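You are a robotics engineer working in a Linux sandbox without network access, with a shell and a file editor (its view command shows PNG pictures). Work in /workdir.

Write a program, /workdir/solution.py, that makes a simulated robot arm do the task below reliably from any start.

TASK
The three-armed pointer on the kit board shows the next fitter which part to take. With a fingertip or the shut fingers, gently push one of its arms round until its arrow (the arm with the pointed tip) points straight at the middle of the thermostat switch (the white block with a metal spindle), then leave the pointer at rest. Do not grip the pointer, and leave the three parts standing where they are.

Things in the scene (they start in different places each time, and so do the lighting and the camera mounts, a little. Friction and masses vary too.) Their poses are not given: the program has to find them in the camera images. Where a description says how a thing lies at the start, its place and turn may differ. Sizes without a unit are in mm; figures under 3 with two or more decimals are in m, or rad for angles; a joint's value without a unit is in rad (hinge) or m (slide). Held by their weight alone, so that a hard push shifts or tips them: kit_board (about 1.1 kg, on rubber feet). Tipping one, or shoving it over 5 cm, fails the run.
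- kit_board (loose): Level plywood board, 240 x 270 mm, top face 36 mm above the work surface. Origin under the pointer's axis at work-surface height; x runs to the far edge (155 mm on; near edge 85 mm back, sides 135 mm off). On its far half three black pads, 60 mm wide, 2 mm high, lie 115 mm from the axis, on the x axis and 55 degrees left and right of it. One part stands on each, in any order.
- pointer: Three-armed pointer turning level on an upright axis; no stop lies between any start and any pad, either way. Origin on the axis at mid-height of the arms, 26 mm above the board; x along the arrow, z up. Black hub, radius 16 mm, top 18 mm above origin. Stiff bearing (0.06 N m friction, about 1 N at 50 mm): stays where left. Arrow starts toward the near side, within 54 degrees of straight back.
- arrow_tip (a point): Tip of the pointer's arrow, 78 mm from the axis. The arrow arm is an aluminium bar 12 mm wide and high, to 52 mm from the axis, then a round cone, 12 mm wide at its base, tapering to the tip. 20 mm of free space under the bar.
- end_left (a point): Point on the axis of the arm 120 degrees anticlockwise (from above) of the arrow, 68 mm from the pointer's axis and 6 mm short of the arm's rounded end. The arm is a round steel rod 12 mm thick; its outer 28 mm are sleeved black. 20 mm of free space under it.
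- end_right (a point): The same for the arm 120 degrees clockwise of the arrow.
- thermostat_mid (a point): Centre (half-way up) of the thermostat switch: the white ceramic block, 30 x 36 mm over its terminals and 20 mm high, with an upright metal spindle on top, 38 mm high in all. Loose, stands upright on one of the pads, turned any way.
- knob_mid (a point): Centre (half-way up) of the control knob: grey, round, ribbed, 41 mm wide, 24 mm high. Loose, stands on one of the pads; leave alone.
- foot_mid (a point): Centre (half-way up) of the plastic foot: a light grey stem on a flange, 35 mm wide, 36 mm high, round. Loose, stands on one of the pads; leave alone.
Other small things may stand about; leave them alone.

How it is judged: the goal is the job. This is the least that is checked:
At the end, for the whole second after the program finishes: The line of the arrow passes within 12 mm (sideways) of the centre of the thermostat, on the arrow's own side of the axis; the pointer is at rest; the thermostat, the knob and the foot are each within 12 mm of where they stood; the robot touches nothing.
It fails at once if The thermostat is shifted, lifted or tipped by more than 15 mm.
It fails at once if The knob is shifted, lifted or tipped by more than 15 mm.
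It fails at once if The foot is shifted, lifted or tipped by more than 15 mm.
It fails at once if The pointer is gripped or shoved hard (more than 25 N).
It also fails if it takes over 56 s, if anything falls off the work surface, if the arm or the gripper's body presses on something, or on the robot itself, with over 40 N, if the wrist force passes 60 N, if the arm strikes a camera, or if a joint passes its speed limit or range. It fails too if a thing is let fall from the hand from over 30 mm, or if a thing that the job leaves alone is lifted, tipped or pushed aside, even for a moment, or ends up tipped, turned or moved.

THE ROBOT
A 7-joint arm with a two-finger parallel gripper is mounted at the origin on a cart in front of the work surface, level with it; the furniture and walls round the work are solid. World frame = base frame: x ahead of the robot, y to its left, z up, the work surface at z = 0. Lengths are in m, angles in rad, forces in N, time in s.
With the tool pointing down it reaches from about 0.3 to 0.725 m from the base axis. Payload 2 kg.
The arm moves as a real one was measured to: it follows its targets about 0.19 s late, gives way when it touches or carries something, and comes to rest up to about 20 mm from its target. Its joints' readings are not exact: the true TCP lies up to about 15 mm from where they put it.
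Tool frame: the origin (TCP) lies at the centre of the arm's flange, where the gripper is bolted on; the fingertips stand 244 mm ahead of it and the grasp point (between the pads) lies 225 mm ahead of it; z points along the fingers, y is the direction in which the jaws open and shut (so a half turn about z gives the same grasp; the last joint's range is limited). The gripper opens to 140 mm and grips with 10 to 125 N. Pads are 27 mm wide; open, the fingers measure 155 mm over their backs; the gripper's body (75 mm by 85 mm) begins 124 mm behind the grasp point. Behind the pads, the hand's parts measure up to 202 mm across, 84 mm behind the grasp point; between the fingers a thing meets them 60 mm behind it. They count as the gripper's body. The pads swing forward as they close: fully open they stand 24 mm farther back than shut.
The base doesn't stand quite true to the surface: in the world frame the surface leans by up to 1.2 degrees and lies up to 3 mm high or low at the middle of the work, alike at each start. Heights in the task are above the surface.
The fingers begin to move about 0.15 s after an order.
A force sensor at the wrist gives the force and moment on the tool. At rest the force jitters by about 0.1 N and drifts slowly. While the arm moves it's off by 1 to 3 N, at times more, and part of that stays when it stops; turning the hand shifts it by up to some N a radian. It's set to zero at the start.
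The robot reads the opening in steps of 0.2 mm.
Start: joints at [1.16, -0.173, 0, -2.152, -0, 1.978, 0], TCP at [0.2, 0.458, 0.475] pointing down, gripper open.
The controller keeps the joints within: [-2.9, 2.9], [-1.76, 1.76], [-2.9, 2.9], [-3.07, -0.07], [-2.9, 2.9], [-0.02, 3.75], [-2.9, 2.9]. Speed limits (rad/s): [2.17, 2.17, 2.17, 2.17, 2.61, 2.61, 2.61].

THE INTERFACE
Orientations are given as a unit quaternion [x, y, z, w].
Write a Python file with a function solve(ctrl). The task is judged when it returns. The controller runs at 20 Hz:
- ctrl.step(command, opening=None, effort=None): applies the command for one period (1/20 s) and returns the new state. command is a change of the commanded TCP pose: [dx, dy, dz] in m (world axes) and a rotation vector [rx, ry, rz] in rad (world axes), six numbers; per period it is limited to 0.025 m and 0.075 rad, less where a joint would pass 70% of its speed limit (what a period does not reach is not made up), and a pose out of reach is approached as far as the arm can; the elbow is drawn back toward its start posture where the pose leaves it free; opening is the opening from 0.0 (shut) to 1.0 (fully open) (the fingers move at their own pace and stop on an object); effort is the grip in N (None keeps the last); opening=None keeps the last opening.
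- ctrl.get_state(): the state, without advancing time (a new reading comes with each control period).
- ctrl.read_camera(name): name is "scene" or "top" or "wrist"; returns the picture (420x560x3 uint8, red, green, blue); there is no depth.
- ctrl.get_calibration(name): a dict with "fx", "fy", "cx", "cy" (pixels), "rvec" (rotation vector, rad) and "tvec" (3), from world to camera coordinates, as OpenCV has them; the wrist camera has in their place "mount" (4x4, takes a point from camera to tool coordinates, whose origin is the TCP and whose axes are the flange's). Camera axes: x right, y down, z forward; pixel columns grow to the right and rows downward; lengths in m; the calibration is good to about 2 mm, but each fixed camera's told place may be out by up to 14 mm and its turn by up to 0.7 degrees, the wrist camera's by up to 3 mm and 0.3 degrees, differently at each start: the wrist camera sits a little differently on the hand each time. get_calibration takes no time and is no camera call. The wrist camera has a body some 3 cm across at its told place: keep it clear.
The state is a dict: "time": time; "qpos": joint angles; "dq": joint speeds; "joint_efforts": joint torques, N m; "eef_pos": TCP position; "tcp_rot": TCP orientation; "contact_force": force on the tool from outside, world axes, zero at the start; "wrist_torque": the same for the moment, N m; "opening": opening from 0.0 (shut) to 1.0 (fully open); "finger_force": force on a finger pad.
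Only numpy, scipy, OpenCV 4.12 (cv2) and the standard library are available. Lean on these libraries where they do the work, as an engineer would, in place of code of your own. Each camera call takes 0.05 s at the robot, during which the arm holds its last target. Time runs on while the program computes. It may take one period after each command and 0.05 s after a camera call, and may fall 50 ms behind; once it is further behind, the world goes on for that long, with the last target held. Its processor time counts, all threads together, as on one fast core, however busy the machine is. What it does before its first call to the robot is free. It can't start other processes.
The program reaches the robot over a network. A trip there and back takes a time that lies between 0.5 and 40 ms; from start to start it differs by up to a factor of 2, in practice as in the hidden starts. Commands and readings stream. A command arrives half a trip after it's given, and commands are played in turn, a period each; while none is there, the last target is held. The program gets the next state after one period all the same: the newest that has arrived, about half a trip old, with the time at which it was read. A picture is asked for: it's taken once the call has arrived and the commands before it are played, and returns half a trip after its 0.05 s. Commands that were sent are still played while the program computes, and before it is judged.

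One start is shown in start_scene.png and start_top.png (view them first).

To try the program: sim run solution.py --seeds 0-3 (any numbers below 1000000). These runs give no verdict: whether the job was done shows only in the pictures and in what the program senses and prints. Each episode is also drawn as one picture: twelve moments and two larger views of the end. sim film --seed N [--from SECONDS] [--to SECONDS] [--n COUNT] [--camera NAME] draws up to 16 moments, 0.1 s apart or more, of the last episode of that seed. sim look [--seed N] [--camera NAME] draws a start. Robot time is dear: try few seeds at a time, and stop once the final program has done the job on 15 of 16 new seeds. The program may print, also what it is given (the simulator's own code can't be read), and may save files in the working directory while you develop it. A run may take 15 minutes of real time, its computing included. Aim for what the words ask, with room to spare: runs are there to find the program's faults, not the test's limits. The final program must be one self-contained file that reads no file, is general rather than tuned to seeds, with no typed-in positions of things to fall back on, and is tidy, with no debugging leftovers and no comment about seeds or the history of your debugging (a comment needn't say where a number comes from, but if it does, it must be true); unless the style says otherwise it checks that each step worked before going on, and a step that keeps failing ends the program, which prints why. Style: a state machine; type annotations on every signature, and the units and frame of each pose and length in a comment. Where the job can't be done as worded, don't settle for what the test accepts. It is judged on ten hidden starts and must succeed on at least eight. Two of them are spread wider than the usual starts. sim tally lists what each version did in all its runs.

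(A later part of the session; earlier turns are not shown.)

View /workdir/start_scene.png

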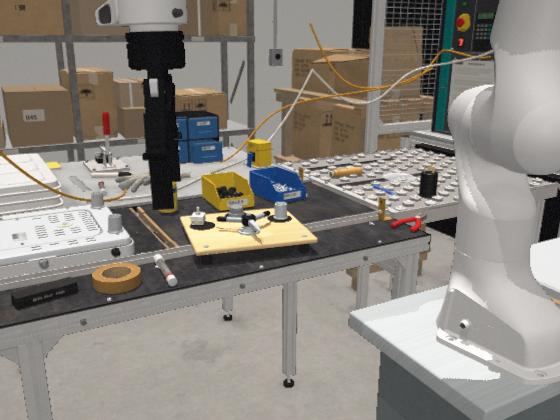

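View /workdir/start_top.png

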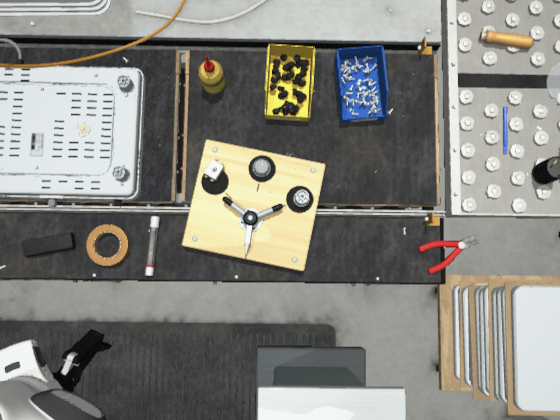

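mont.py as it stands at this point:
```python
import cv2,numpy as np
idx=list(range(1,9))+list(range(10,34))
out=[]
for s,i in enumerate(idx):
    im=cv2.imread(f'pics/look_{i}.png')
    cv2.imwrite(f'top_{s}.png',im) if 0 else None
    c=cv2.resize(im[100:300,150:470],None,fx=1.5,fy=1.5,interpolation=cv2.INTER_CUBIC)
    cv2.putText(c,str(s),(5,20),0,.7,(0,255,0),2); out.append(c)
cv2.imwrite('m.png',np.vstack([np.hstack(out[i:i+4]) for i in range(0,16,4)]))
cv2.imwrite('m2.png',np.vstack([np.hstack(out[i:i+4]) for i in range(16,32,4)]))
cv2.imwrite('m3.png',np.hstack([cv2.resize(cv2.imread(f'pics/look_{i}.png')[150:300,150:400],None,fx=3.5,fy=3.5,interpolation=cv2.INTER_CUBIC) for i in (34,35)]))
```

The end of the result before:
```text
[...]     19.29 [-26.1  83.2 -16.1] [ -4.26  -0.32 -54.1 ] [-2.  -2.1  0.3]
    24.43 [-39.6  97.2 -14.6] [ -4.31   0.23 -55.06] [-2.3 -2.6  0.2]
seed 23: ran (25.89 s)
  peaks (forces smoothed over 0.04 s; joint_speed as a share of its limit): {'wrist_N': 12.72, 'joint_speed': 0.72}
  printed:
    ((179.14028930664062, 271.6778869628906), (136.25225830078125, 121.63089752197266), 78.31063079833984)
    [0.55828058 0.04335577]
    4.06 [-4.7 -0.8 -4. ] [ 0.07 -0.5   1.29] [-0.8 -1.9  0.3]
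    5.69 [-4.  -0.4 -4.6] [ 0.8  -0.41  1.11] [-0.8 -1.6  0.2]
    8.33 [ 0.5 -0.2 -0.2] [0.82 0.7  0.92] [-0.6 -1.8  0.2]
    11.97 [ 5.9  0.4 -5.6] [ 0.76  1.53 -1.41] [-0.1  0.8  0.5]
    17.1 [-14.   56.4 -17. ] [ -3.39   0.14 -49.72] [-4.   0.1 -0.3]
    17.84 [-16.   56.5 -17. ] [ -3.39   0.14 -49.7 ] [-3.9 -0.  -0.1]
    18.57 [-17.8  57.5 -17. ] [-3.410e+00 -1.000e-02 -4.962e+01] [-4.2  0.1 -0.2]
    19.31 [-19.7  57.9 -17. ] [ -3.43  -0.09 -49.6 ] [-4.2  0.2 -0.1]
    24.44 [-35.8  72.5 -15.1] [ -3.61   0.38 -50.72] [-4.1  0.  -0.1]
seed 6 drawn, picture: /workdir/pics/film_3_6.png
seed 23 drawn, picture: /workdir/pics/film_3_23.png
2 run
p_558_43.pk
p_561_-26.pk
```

```bash
cd /workdir; python3 -c "
import cv2,numpy as np,pickle,glob
rows=[]
for f in glob.glob('data/p_*.pk'):
    cal,im,log,sh=pickle.load(open(f,'rb'))
    rows.append([s[0][...,::-1] for s in sh[:4]])
cv2.imwrite('m.png',cv2.resize(np.vstack([np.hstack([rows[0][i],rows[1][i]]) for i in (0,1)]),None,fx=1.7,fy=1.7,interpolation=cv2.INTER_CUBIC))
cv2.imwrite('m2.png',cv2.resize(np.vstack([np.hstack([rows[0][i],rows[1][i]]) for i in (2,3)]),None,fx=1.7,fy=1.7,interpolation=cv2.INTER_CUBIC))
for cp,cq,st in log[:170:4]: print(round(st['time'],2),cp.round(4),((st['eef_pos']-cp)*1e3).round(1),st['contact_force'].round(1),round(st['opening'],2))
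"
```

View /workdir/m.png

View /workdir/m2.png

View /workdir/pics/film_3_6.png

```text
0.11 [0.2001 0.4583 0.4732] [-0.3  0.3  0.1] [-0. -0. -0.] 1.0
0.31 [0.2074 0.4505 0.4722] [-7.5  8.1  1. ] [-0.2  0.1  0.2] 1.0
0.51 [0.2234 0.4334 0.47  ] [-17.4  21.5   1. ] [-1.1  0.4  0.4] 1.0
0.71 [0.2466 0.4086 0.4668] [-22.2  33.4  -0.7] [-0.5  1.  -0.1] 1.0
0.91 [0.2757 0.3775 0.4629] [-25.3  40.3   0.1] [-0.3  0.4 -0. ] 1.0
1.11 [0.3092 0.3416 0.4582] [-28.3  43.8   1.8] [-0.9  0.4  0. ] 1.0
1.31 [0.3459 0.3024 0.4532] [-30.7  45.3   2.6] [-0.6  0.3  0.6] 1.0
1.51 [0.3843 0.2614 0.448 ] [-32.7  45.3   2.9] [ 0.9 -0.1 -0.2] 1.0
1.71 [0.4231 0.2199 0.4426] [-36.2  42.2   5.1] [-0.8 -0.5  0.4] 1.0
1.91 [0.4608 0.1796 0.4375] [-41.7  37.1   5.4] [-0.4 -0.9 -0. ] 1.0
2.11 [0.4961 0.1419 0.4326] [-44.4  32.8   3.8] [-0.5 -1.6  0.1] 1.0
2.31 [0.5276 0.1082 0.4283] [-42.5  29.    3.7] [-0.1 -1.5  0.8] 1.0
2.51 [0.5539 0.0801 0.4247] [-38.1  24.5   3.1] [-0.4 -1.4 -0. ] 1.0
2.71 [0.5737 0.059  0.422 ] [-31.3  18.6   1.8] [-0.6 -1.5  0.5] 1.0
2.91 [0.5855 0.0464 0.4204] [-22.1  10.4  -0.3] [ 0.1 -1.9 -0. ] 1.0
3.11 [0.5883 0.0434 0.42  ] [-11.1  -0.   -2.6] [-0.5 -2.2  0.2] 1.0
3.31 [0.5883 0.0434 0.42  ] [-5.9 -2.7 -3.8] [-0.3 -1.8  0.2] 1.0
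3.51 [0.5883 0.0434 0.42  ] [-5.2 -0.9 -3.7] [-0.6 -1.4  0.3] 1.0
3.71 [0.5883 0.0434 0.42  ] [-5.  -0.6 -3.7] [-1.  -1.9  0.4] 1.0
3.91 [0.5883 0.0434 0.42  ] [-4.8 -0.8 -3.9] [-1.1 -1.9  0.2] 1.0
4.24 [0.5883 0.0434 0.42  ] [-4.6 -0.8 -4.1] [-0.9 -1.9  0.3] 1.0
4.44 [0.5883 0.0434 0.42  ] [-4.4 -0.7 -4.1] [-0.8 -1.9 -0.2] 0.87
4.64 [0.5883 0.0434 0.42  ] [-4.4 -0.6 -4.3] [-0.6 -1.5  0.2] 0.51
4.84 [0.5883 0.0434 0.42  ] [-4.3 -0.6 -4.4] [-0.9 -1.8  0.2] 0.16
5.04 [0.5883 0.0434 0.42  ] [-4.2 -0.5 -4.4] [-0.8 -1.7  0.3] 0.0
5.24 [0.5883 0.0434 0.42  ] [-4.1 -0.5 -4.5] [-0.9 -2.   0.3] 0.0
5.44 [0.5883 0.0434 0.42  ] [-4.1 -0.4 -4.5] [-0.9 -2.   0.2] 0.0
5.64 [0.5883 0.0434 0.42  ] [-4.  -0.4 -4.6] [-0.8 -1.6  0.1] 0.0
5.98 [0.5877 0.0434 0.4178] [-3.4 -0.4 -2.4] [-0.8 -1.4  0.2] 0.0
6.18 [0.5855 0.0434 0.409 ] [-1.2 -0.3  6.1] [-0.9 -1.8  0.4] 0.0
6.38 [0.5822 0.0434 0.3956] [ 2.3 -0.2 14.4] [ 0.1 -2.1  0.6] 0.0
6.58 [0.5783 0.0434 0.38  ] [ 4.5 -0.3 17.1] [-0.5 -2.3  0.4] 0.0
6.78 [0.5744 0.0434 0.3644] [ 5.1 -0.2 16.2] [-0.9 -2.4  0.3] 0.0
6.98 [0.571  0.0434 0.351 ] [ 4.5 -0.2 13.6] [-0.6 -1.9 -0.4] 0.0
7.18 [0.5688 0.0434 0.3422] [ 3.2 -0.2  9.1] [-0.9 -1.5  0.1] 0.0
7.38 [0.5683 0.0434 0.34  ] [ 1.2 -0.2  2.4] [-0.6 -1.5 -0.2] 0.0
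7.58 [0.5683 0.0434 0.34  ] [ 0.4 -0.2 -0.1] [-0.9 -2.  -0.1] 0.0
7.78 [0.5683 0.0434 0.34  ] [ 0.4 -0.2 -0.1] [-0.5 -1.8  0.2] 0.0
7.98 [0.5683 0.0434 0.34  ] [ 0.5 -0.2 -0.1] [-0.8 -1.9  0.2] 0.0
8.18 [0.5683 0.0434 0.34  ] [ 0.5 -0.2 -0.1] [-0.8 -2.   0.2] 0.0
8.52 [0.5682 0.0434 0.34  ] [ 0.5 -0.2 -0.2] [-0.5 -1.9  0.3] 0.0
8.72 [0.567  0.0446 0.34  ] [ 1.7 -1.2 -0.2] [-0.5 -2.   0.2] 0.0
8.92 [0.5644 0.0472 0.34  ] [ 4.  -1.2 -0.4] [-0.3 -2.2  0.3] 0.0
```

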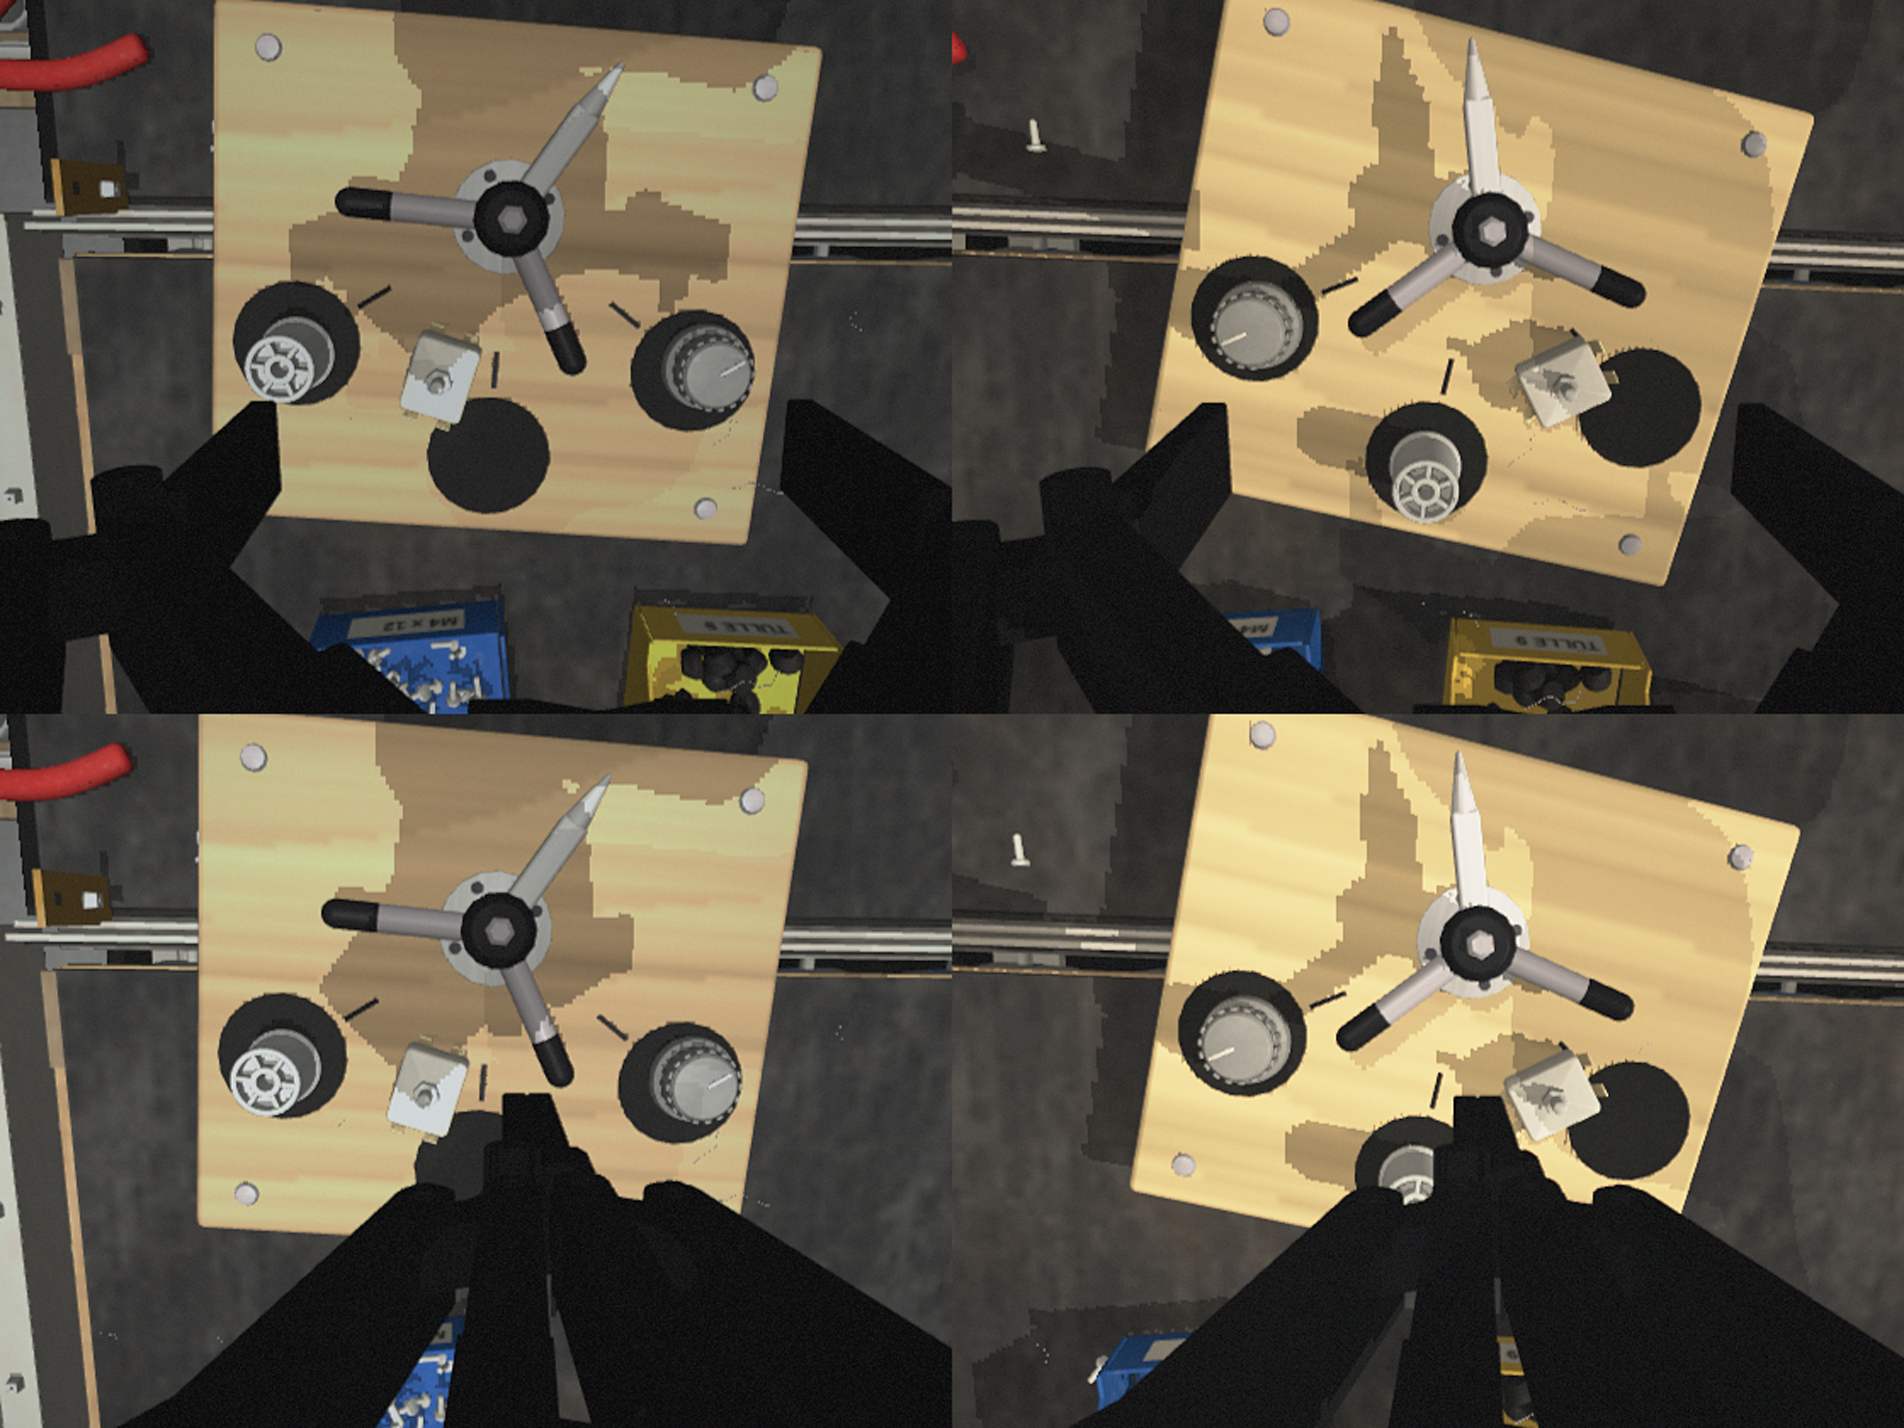

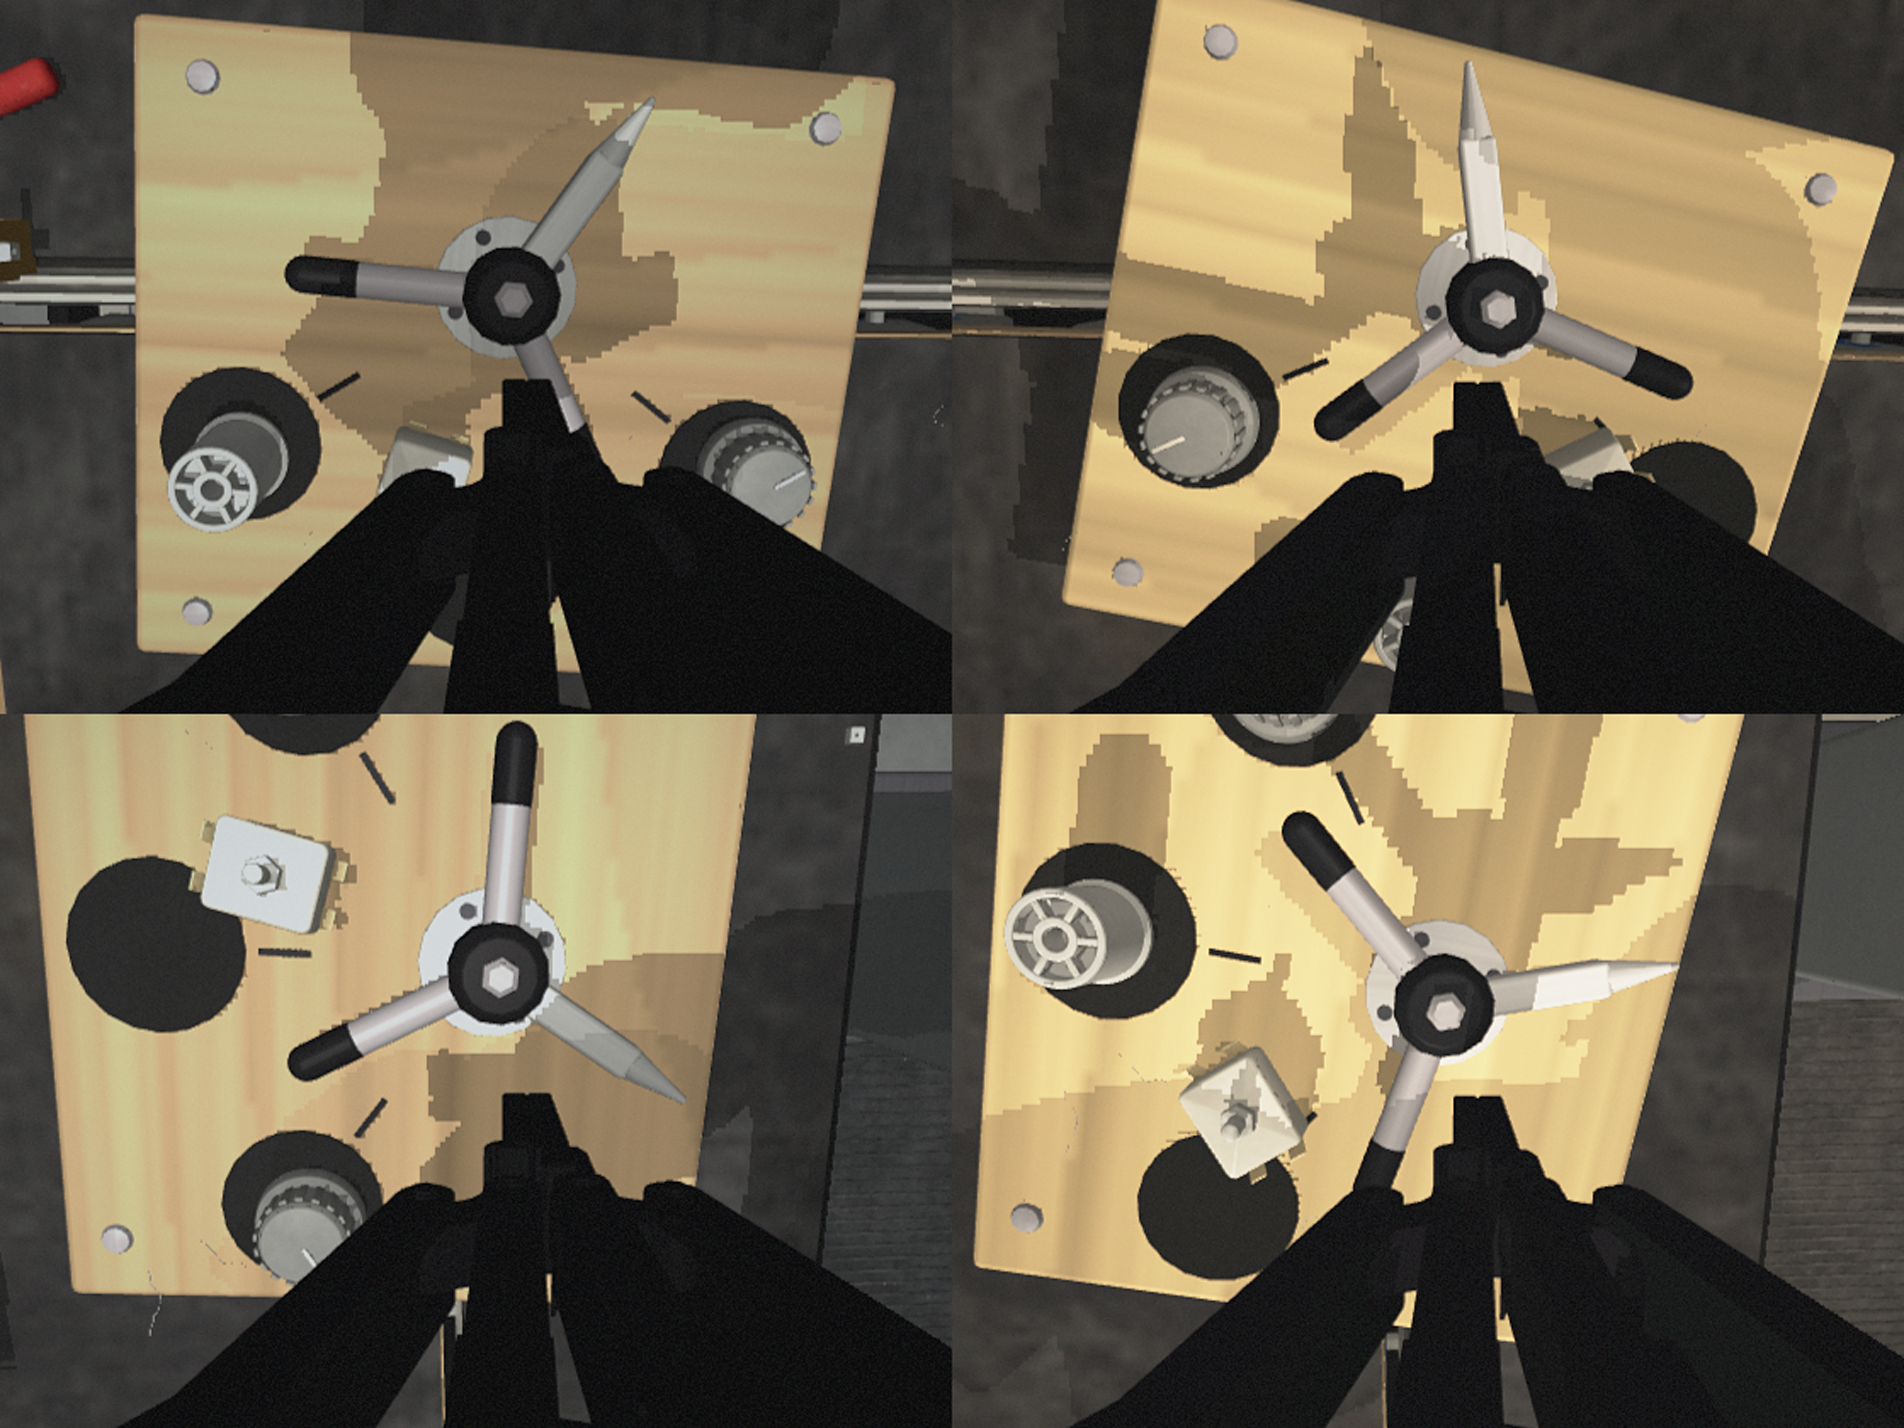

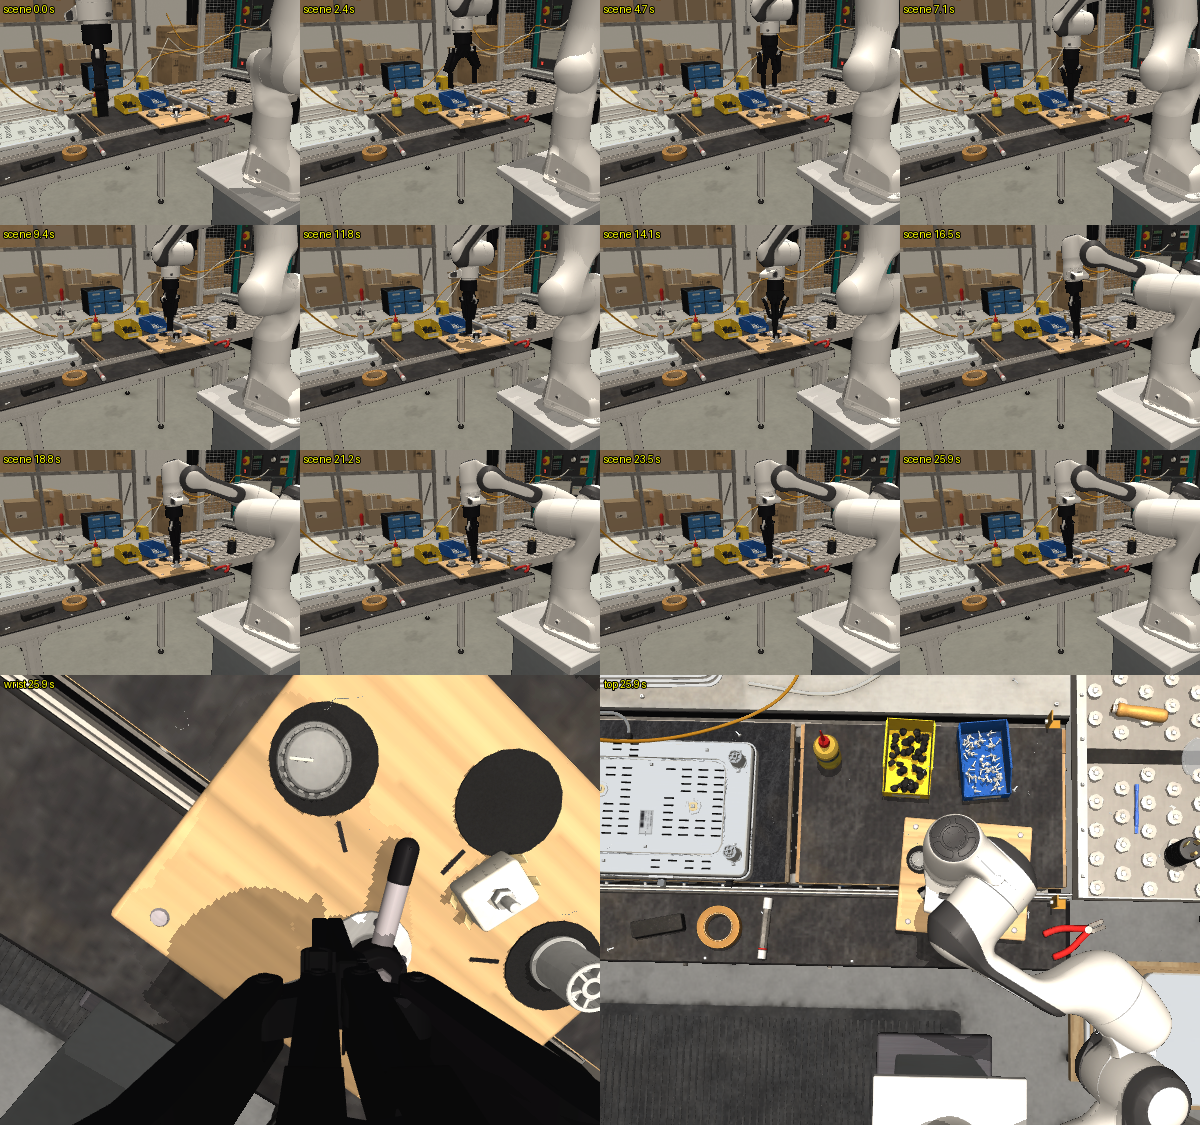

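```bash
cd /workdir; cat > a.py <<'E'
import cv2,numpy as np,pickle,glob
from scipy.spatial.transform import Rotation as Rot
for f in glob.glob('data/p_*.pk'):
    cal,im,log,sh=pickle.load(open(f,'rb'))
    F=np.array([np.linalg.norm(s['contact_force']) for _,_,s in log]); i=F.argmax(); print(f,F.max(),log[i][2]['time'])
    for cp,cq,st in log[60:330:15]:
        R=Rot.from_quat(st['tcp_rot']).as_matrix()
        print(round(st['time'],1),st['qpos'].round(2),round(np.arctan2(R[1,0],R[0,0]),2),round(np.arctan2(st['eef_pos'][1],st['eef_pos'][0]),2),st['contact_force'].round(1))
def ch(im):
    f=im.astype('f4')+12
    return np.log((f[...,0]+f[...,1])/2/f[...,2])
idx=list(range(1,9))+list(range(10,34)); out=[]
for i in idx:
    im=cv2.imread(f'pics/look_{i}.png')[100:300,150:470,::-1]
    out.append(cv2.applyColorMap(np.clip((ch(im)+.2)/.8*255,0,255).astype('u1'),cv2.COLORMAP_TURBO))
o=np.vstack([np.hstack(out[i:i+6]) for i in range(0,30,6)])
bar=cv2.applyColorMap(np.tile(np.linspace(0,255,1920).astype('u1'),(30,1)),cv2.COLORMAP_TURBO)
for v in np.arange(-.2,.6,.1): cv2.putText(bar,f'{v:.1f}',(int((v+.2)/.8*1920),20),0,.6,(255,255,255),2)
w=[cv2.resize(cv2.applyColorMap(np.clip((ch(pickle.load(open(f,'rb'))[3][k][0])+.2)/.8*255,0,255).astype('u1'),cv2.COLORMAP_TURBO),(480,360)) for f in glob.glob('data/p_*.pk') for k in (0,3)]
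cv2.imwrite('m.png',np.vstack([o,bar,np.hstack(w)]))
E
python3 a.py
```

View /workdir/m.png

```text
data/p_561_-26.pk 14.56531191743972 14.7917
3.1 [ 0.36  0.12 -0.41 -1.97  0.04  2.09 -0.07] -0.0 -0.04 [ 1.1 -1.9  0.3]
3.9 [ 0.26  0.13 -0.32 -1.95  0.04  2.09 -0.07] -0.01 -0.04 [ 0.7 -1.6 -0.3]
4.7 [ 0.19  0.13 -0.24 -1.95  0.04  2.09 -0.07] -0.0 -0.04 [ 0.6 -1.7 -0. ]
5.5 [ 0.14  0.13 -0.19 -1.95  0.04  2.09 -0.07] -0.0 -0.04 [ 0.5 -1.6  0.3]
6.4 [ 0.1   0.14 -0.15 -1.95  0.04  2.09 -0.07] -0.0 -0.04 [ 0.8 -1.1  0.5]
7.1 [ 0.07  0.17 -0.12 -2.05  0.04  2.21 -0.07] -0.0 -0.04 [ 0.6 -1.5  0.5]
7.9 [ 0.05  0.18 -0.09 -2.08  0.04  2.25 -0.07] -0.0 -0.04 [ 0.9 -1.3  0.4]
8.8 [ 0.03  0.18 -0.08 -2.08  0.03  2.25 -0.07] 0.0 -0.04 [ 0.9 -1.5  0.5]
9.5 [ 0.01  0.17 -0.03 -2.11  0.02  2.26 -0.43] 0.39 -0.02 [ 0.6 -1.  -0.3]
10.3 [-0.01  0.12  0.02 -2.18  0.02  2.28 -1.07] 1.07 0.01 [ 0.3 -0.1 -0. ]
11.0 [-0.01  0.08  0.04 -2.23  0.02  2.28 -1.5 ] 1.52 0.03 [-0.9  0.4  0.2]
11.8 [-0.01  0.08  0.04 -2.23  0.02  2.28 -1.52] 1.55 0.03 [-0.5  0.2  0.2]
12.6 [-0.01  0.08  0.04 -2.23  0.02  2.28 -1.6 ] 1.62 0.03 [-0.5 -0.4  0.2]
13.4 [-0.01  0.08  0.02 -2.23  0.02  2.28 -2.13] 2.12 0.01 [-1.6 -0.  -0.1]
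14.1 [-0.18  0.08  0.15 -2.23 -0.    2.28 -2.85] 2.82 -0.03 [-2.2 -1.   0.4]
14.9 [-1.24  0.25  1.26 -2.25 -0.41  2.24 -2.87] -3.13 -0.01 [-2.5  6.3 12.2]
15.6 [-1.41  1.24  1.72 -2.17 -1.35  1.49 -2.88] -2.65 -0.05 [-2.4 -2.3 -0.1]
16.4 [-1.29  1.73  1.87 -2.2  -1.54  1.16 -2.88] -2.52 0.02 [-2.2 -2.6  0.4]
data/p_558_43.pk 14.242253271796526 14.95
3.1 [ 0.43  0.11 -0.36 -1.98  0.04  2.09  0.01] 0.04 0.07 [-0.5 -2.2  0.2]
3.9 [ 0.35  0.13 -0.28 -1.96  0.04  2.09  0.02] 0.02 0.07 [-1.1 -2.1  0.1]
4.7 [ 0.28  0.13 -0.22 -1.95  0.04  2.09  0.03] 0.02 0.07 [-0.7 -1.5  0.2]
5.5 [ 0.24  0.13 -0.17 -1.95  0.04  2.09  0.03] 0.02 0.07 [-0.8 -1.9  0.1]
6.4 [ 0.2   0.13 -0.14 -1.95  0.04  2.09  0.03] 0.02 0.07 [ 0.1 -2.1  0.6]
7.1 [ 0.18  0.17 -0.11 -2.06  0.04  2.22  0.03] 0.02 0.08 [-0.5 -2.   0.2]
7.9 [ 0.16  0.17 -0.09 -2.09  0.04  2.25  0.03] 0.02 0.08 [-0.5 -2.   0.3]
8.8 [ 0.14  0.17 -0.07 -2.09  0.03  2.25  0.03] 0.02 0.08 [-0.7 -2.   0.4]
9.5 [ 0.13  0.17 -0.02 -2.11  0.02  2.26 -0.3 ] 0.39 0.1 [-0.3 -1.4 -0. ]
10.3 [ 0.12  0.13  0.02 -2.17  0.02  2.28 -0.94] 1.07 0.14 [ 0.4 -0.   0. ]
11.0 [ 0.12  0.09  0.05 -2.21  0.02  2.28 -1.37] 1.52 0.17 [-0.3  1.1 -0.1]
11.8 [ 0.12  0.09  0.05 -2.21  0.02  2.28 -1.39] 1.55 0.17 [-0.2  0.7  0.3]
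12.7 [ 0.12  0.09  0.05 -2.22  0.02  2.28 -1.46] 1.62 0.17 [ 0.1  0.7 -0.1]
13.4 [ 0.12  0.09  0.03 -2.22  0.02  2.28 -1.99] 2.12 0.14 [-1.6  1.5 -0.2]
14.2 [ 0.05  0.08  0.05 -2.23  0.01  2.28 -2.81] 2.9 0.1 [-2.6  1.9  0.3]
14.9 [-1.01  0.17  1.13 -2.26 -0.26  2.27 -2.87] -3.13 0.1 [-4.1  6.2 12. ]
15.7 [-1.32  1.05  1.65 -2.19 -1.22  1.66 -2.88] -2.56 0.07 [-3.9  0.5 -0.7]
16.4 [-1.19  1.73  1.86 -2.18 -1.55  1.18 -2.88] -2.44 0.11 [-4.3 -0.4 -0.3]
```

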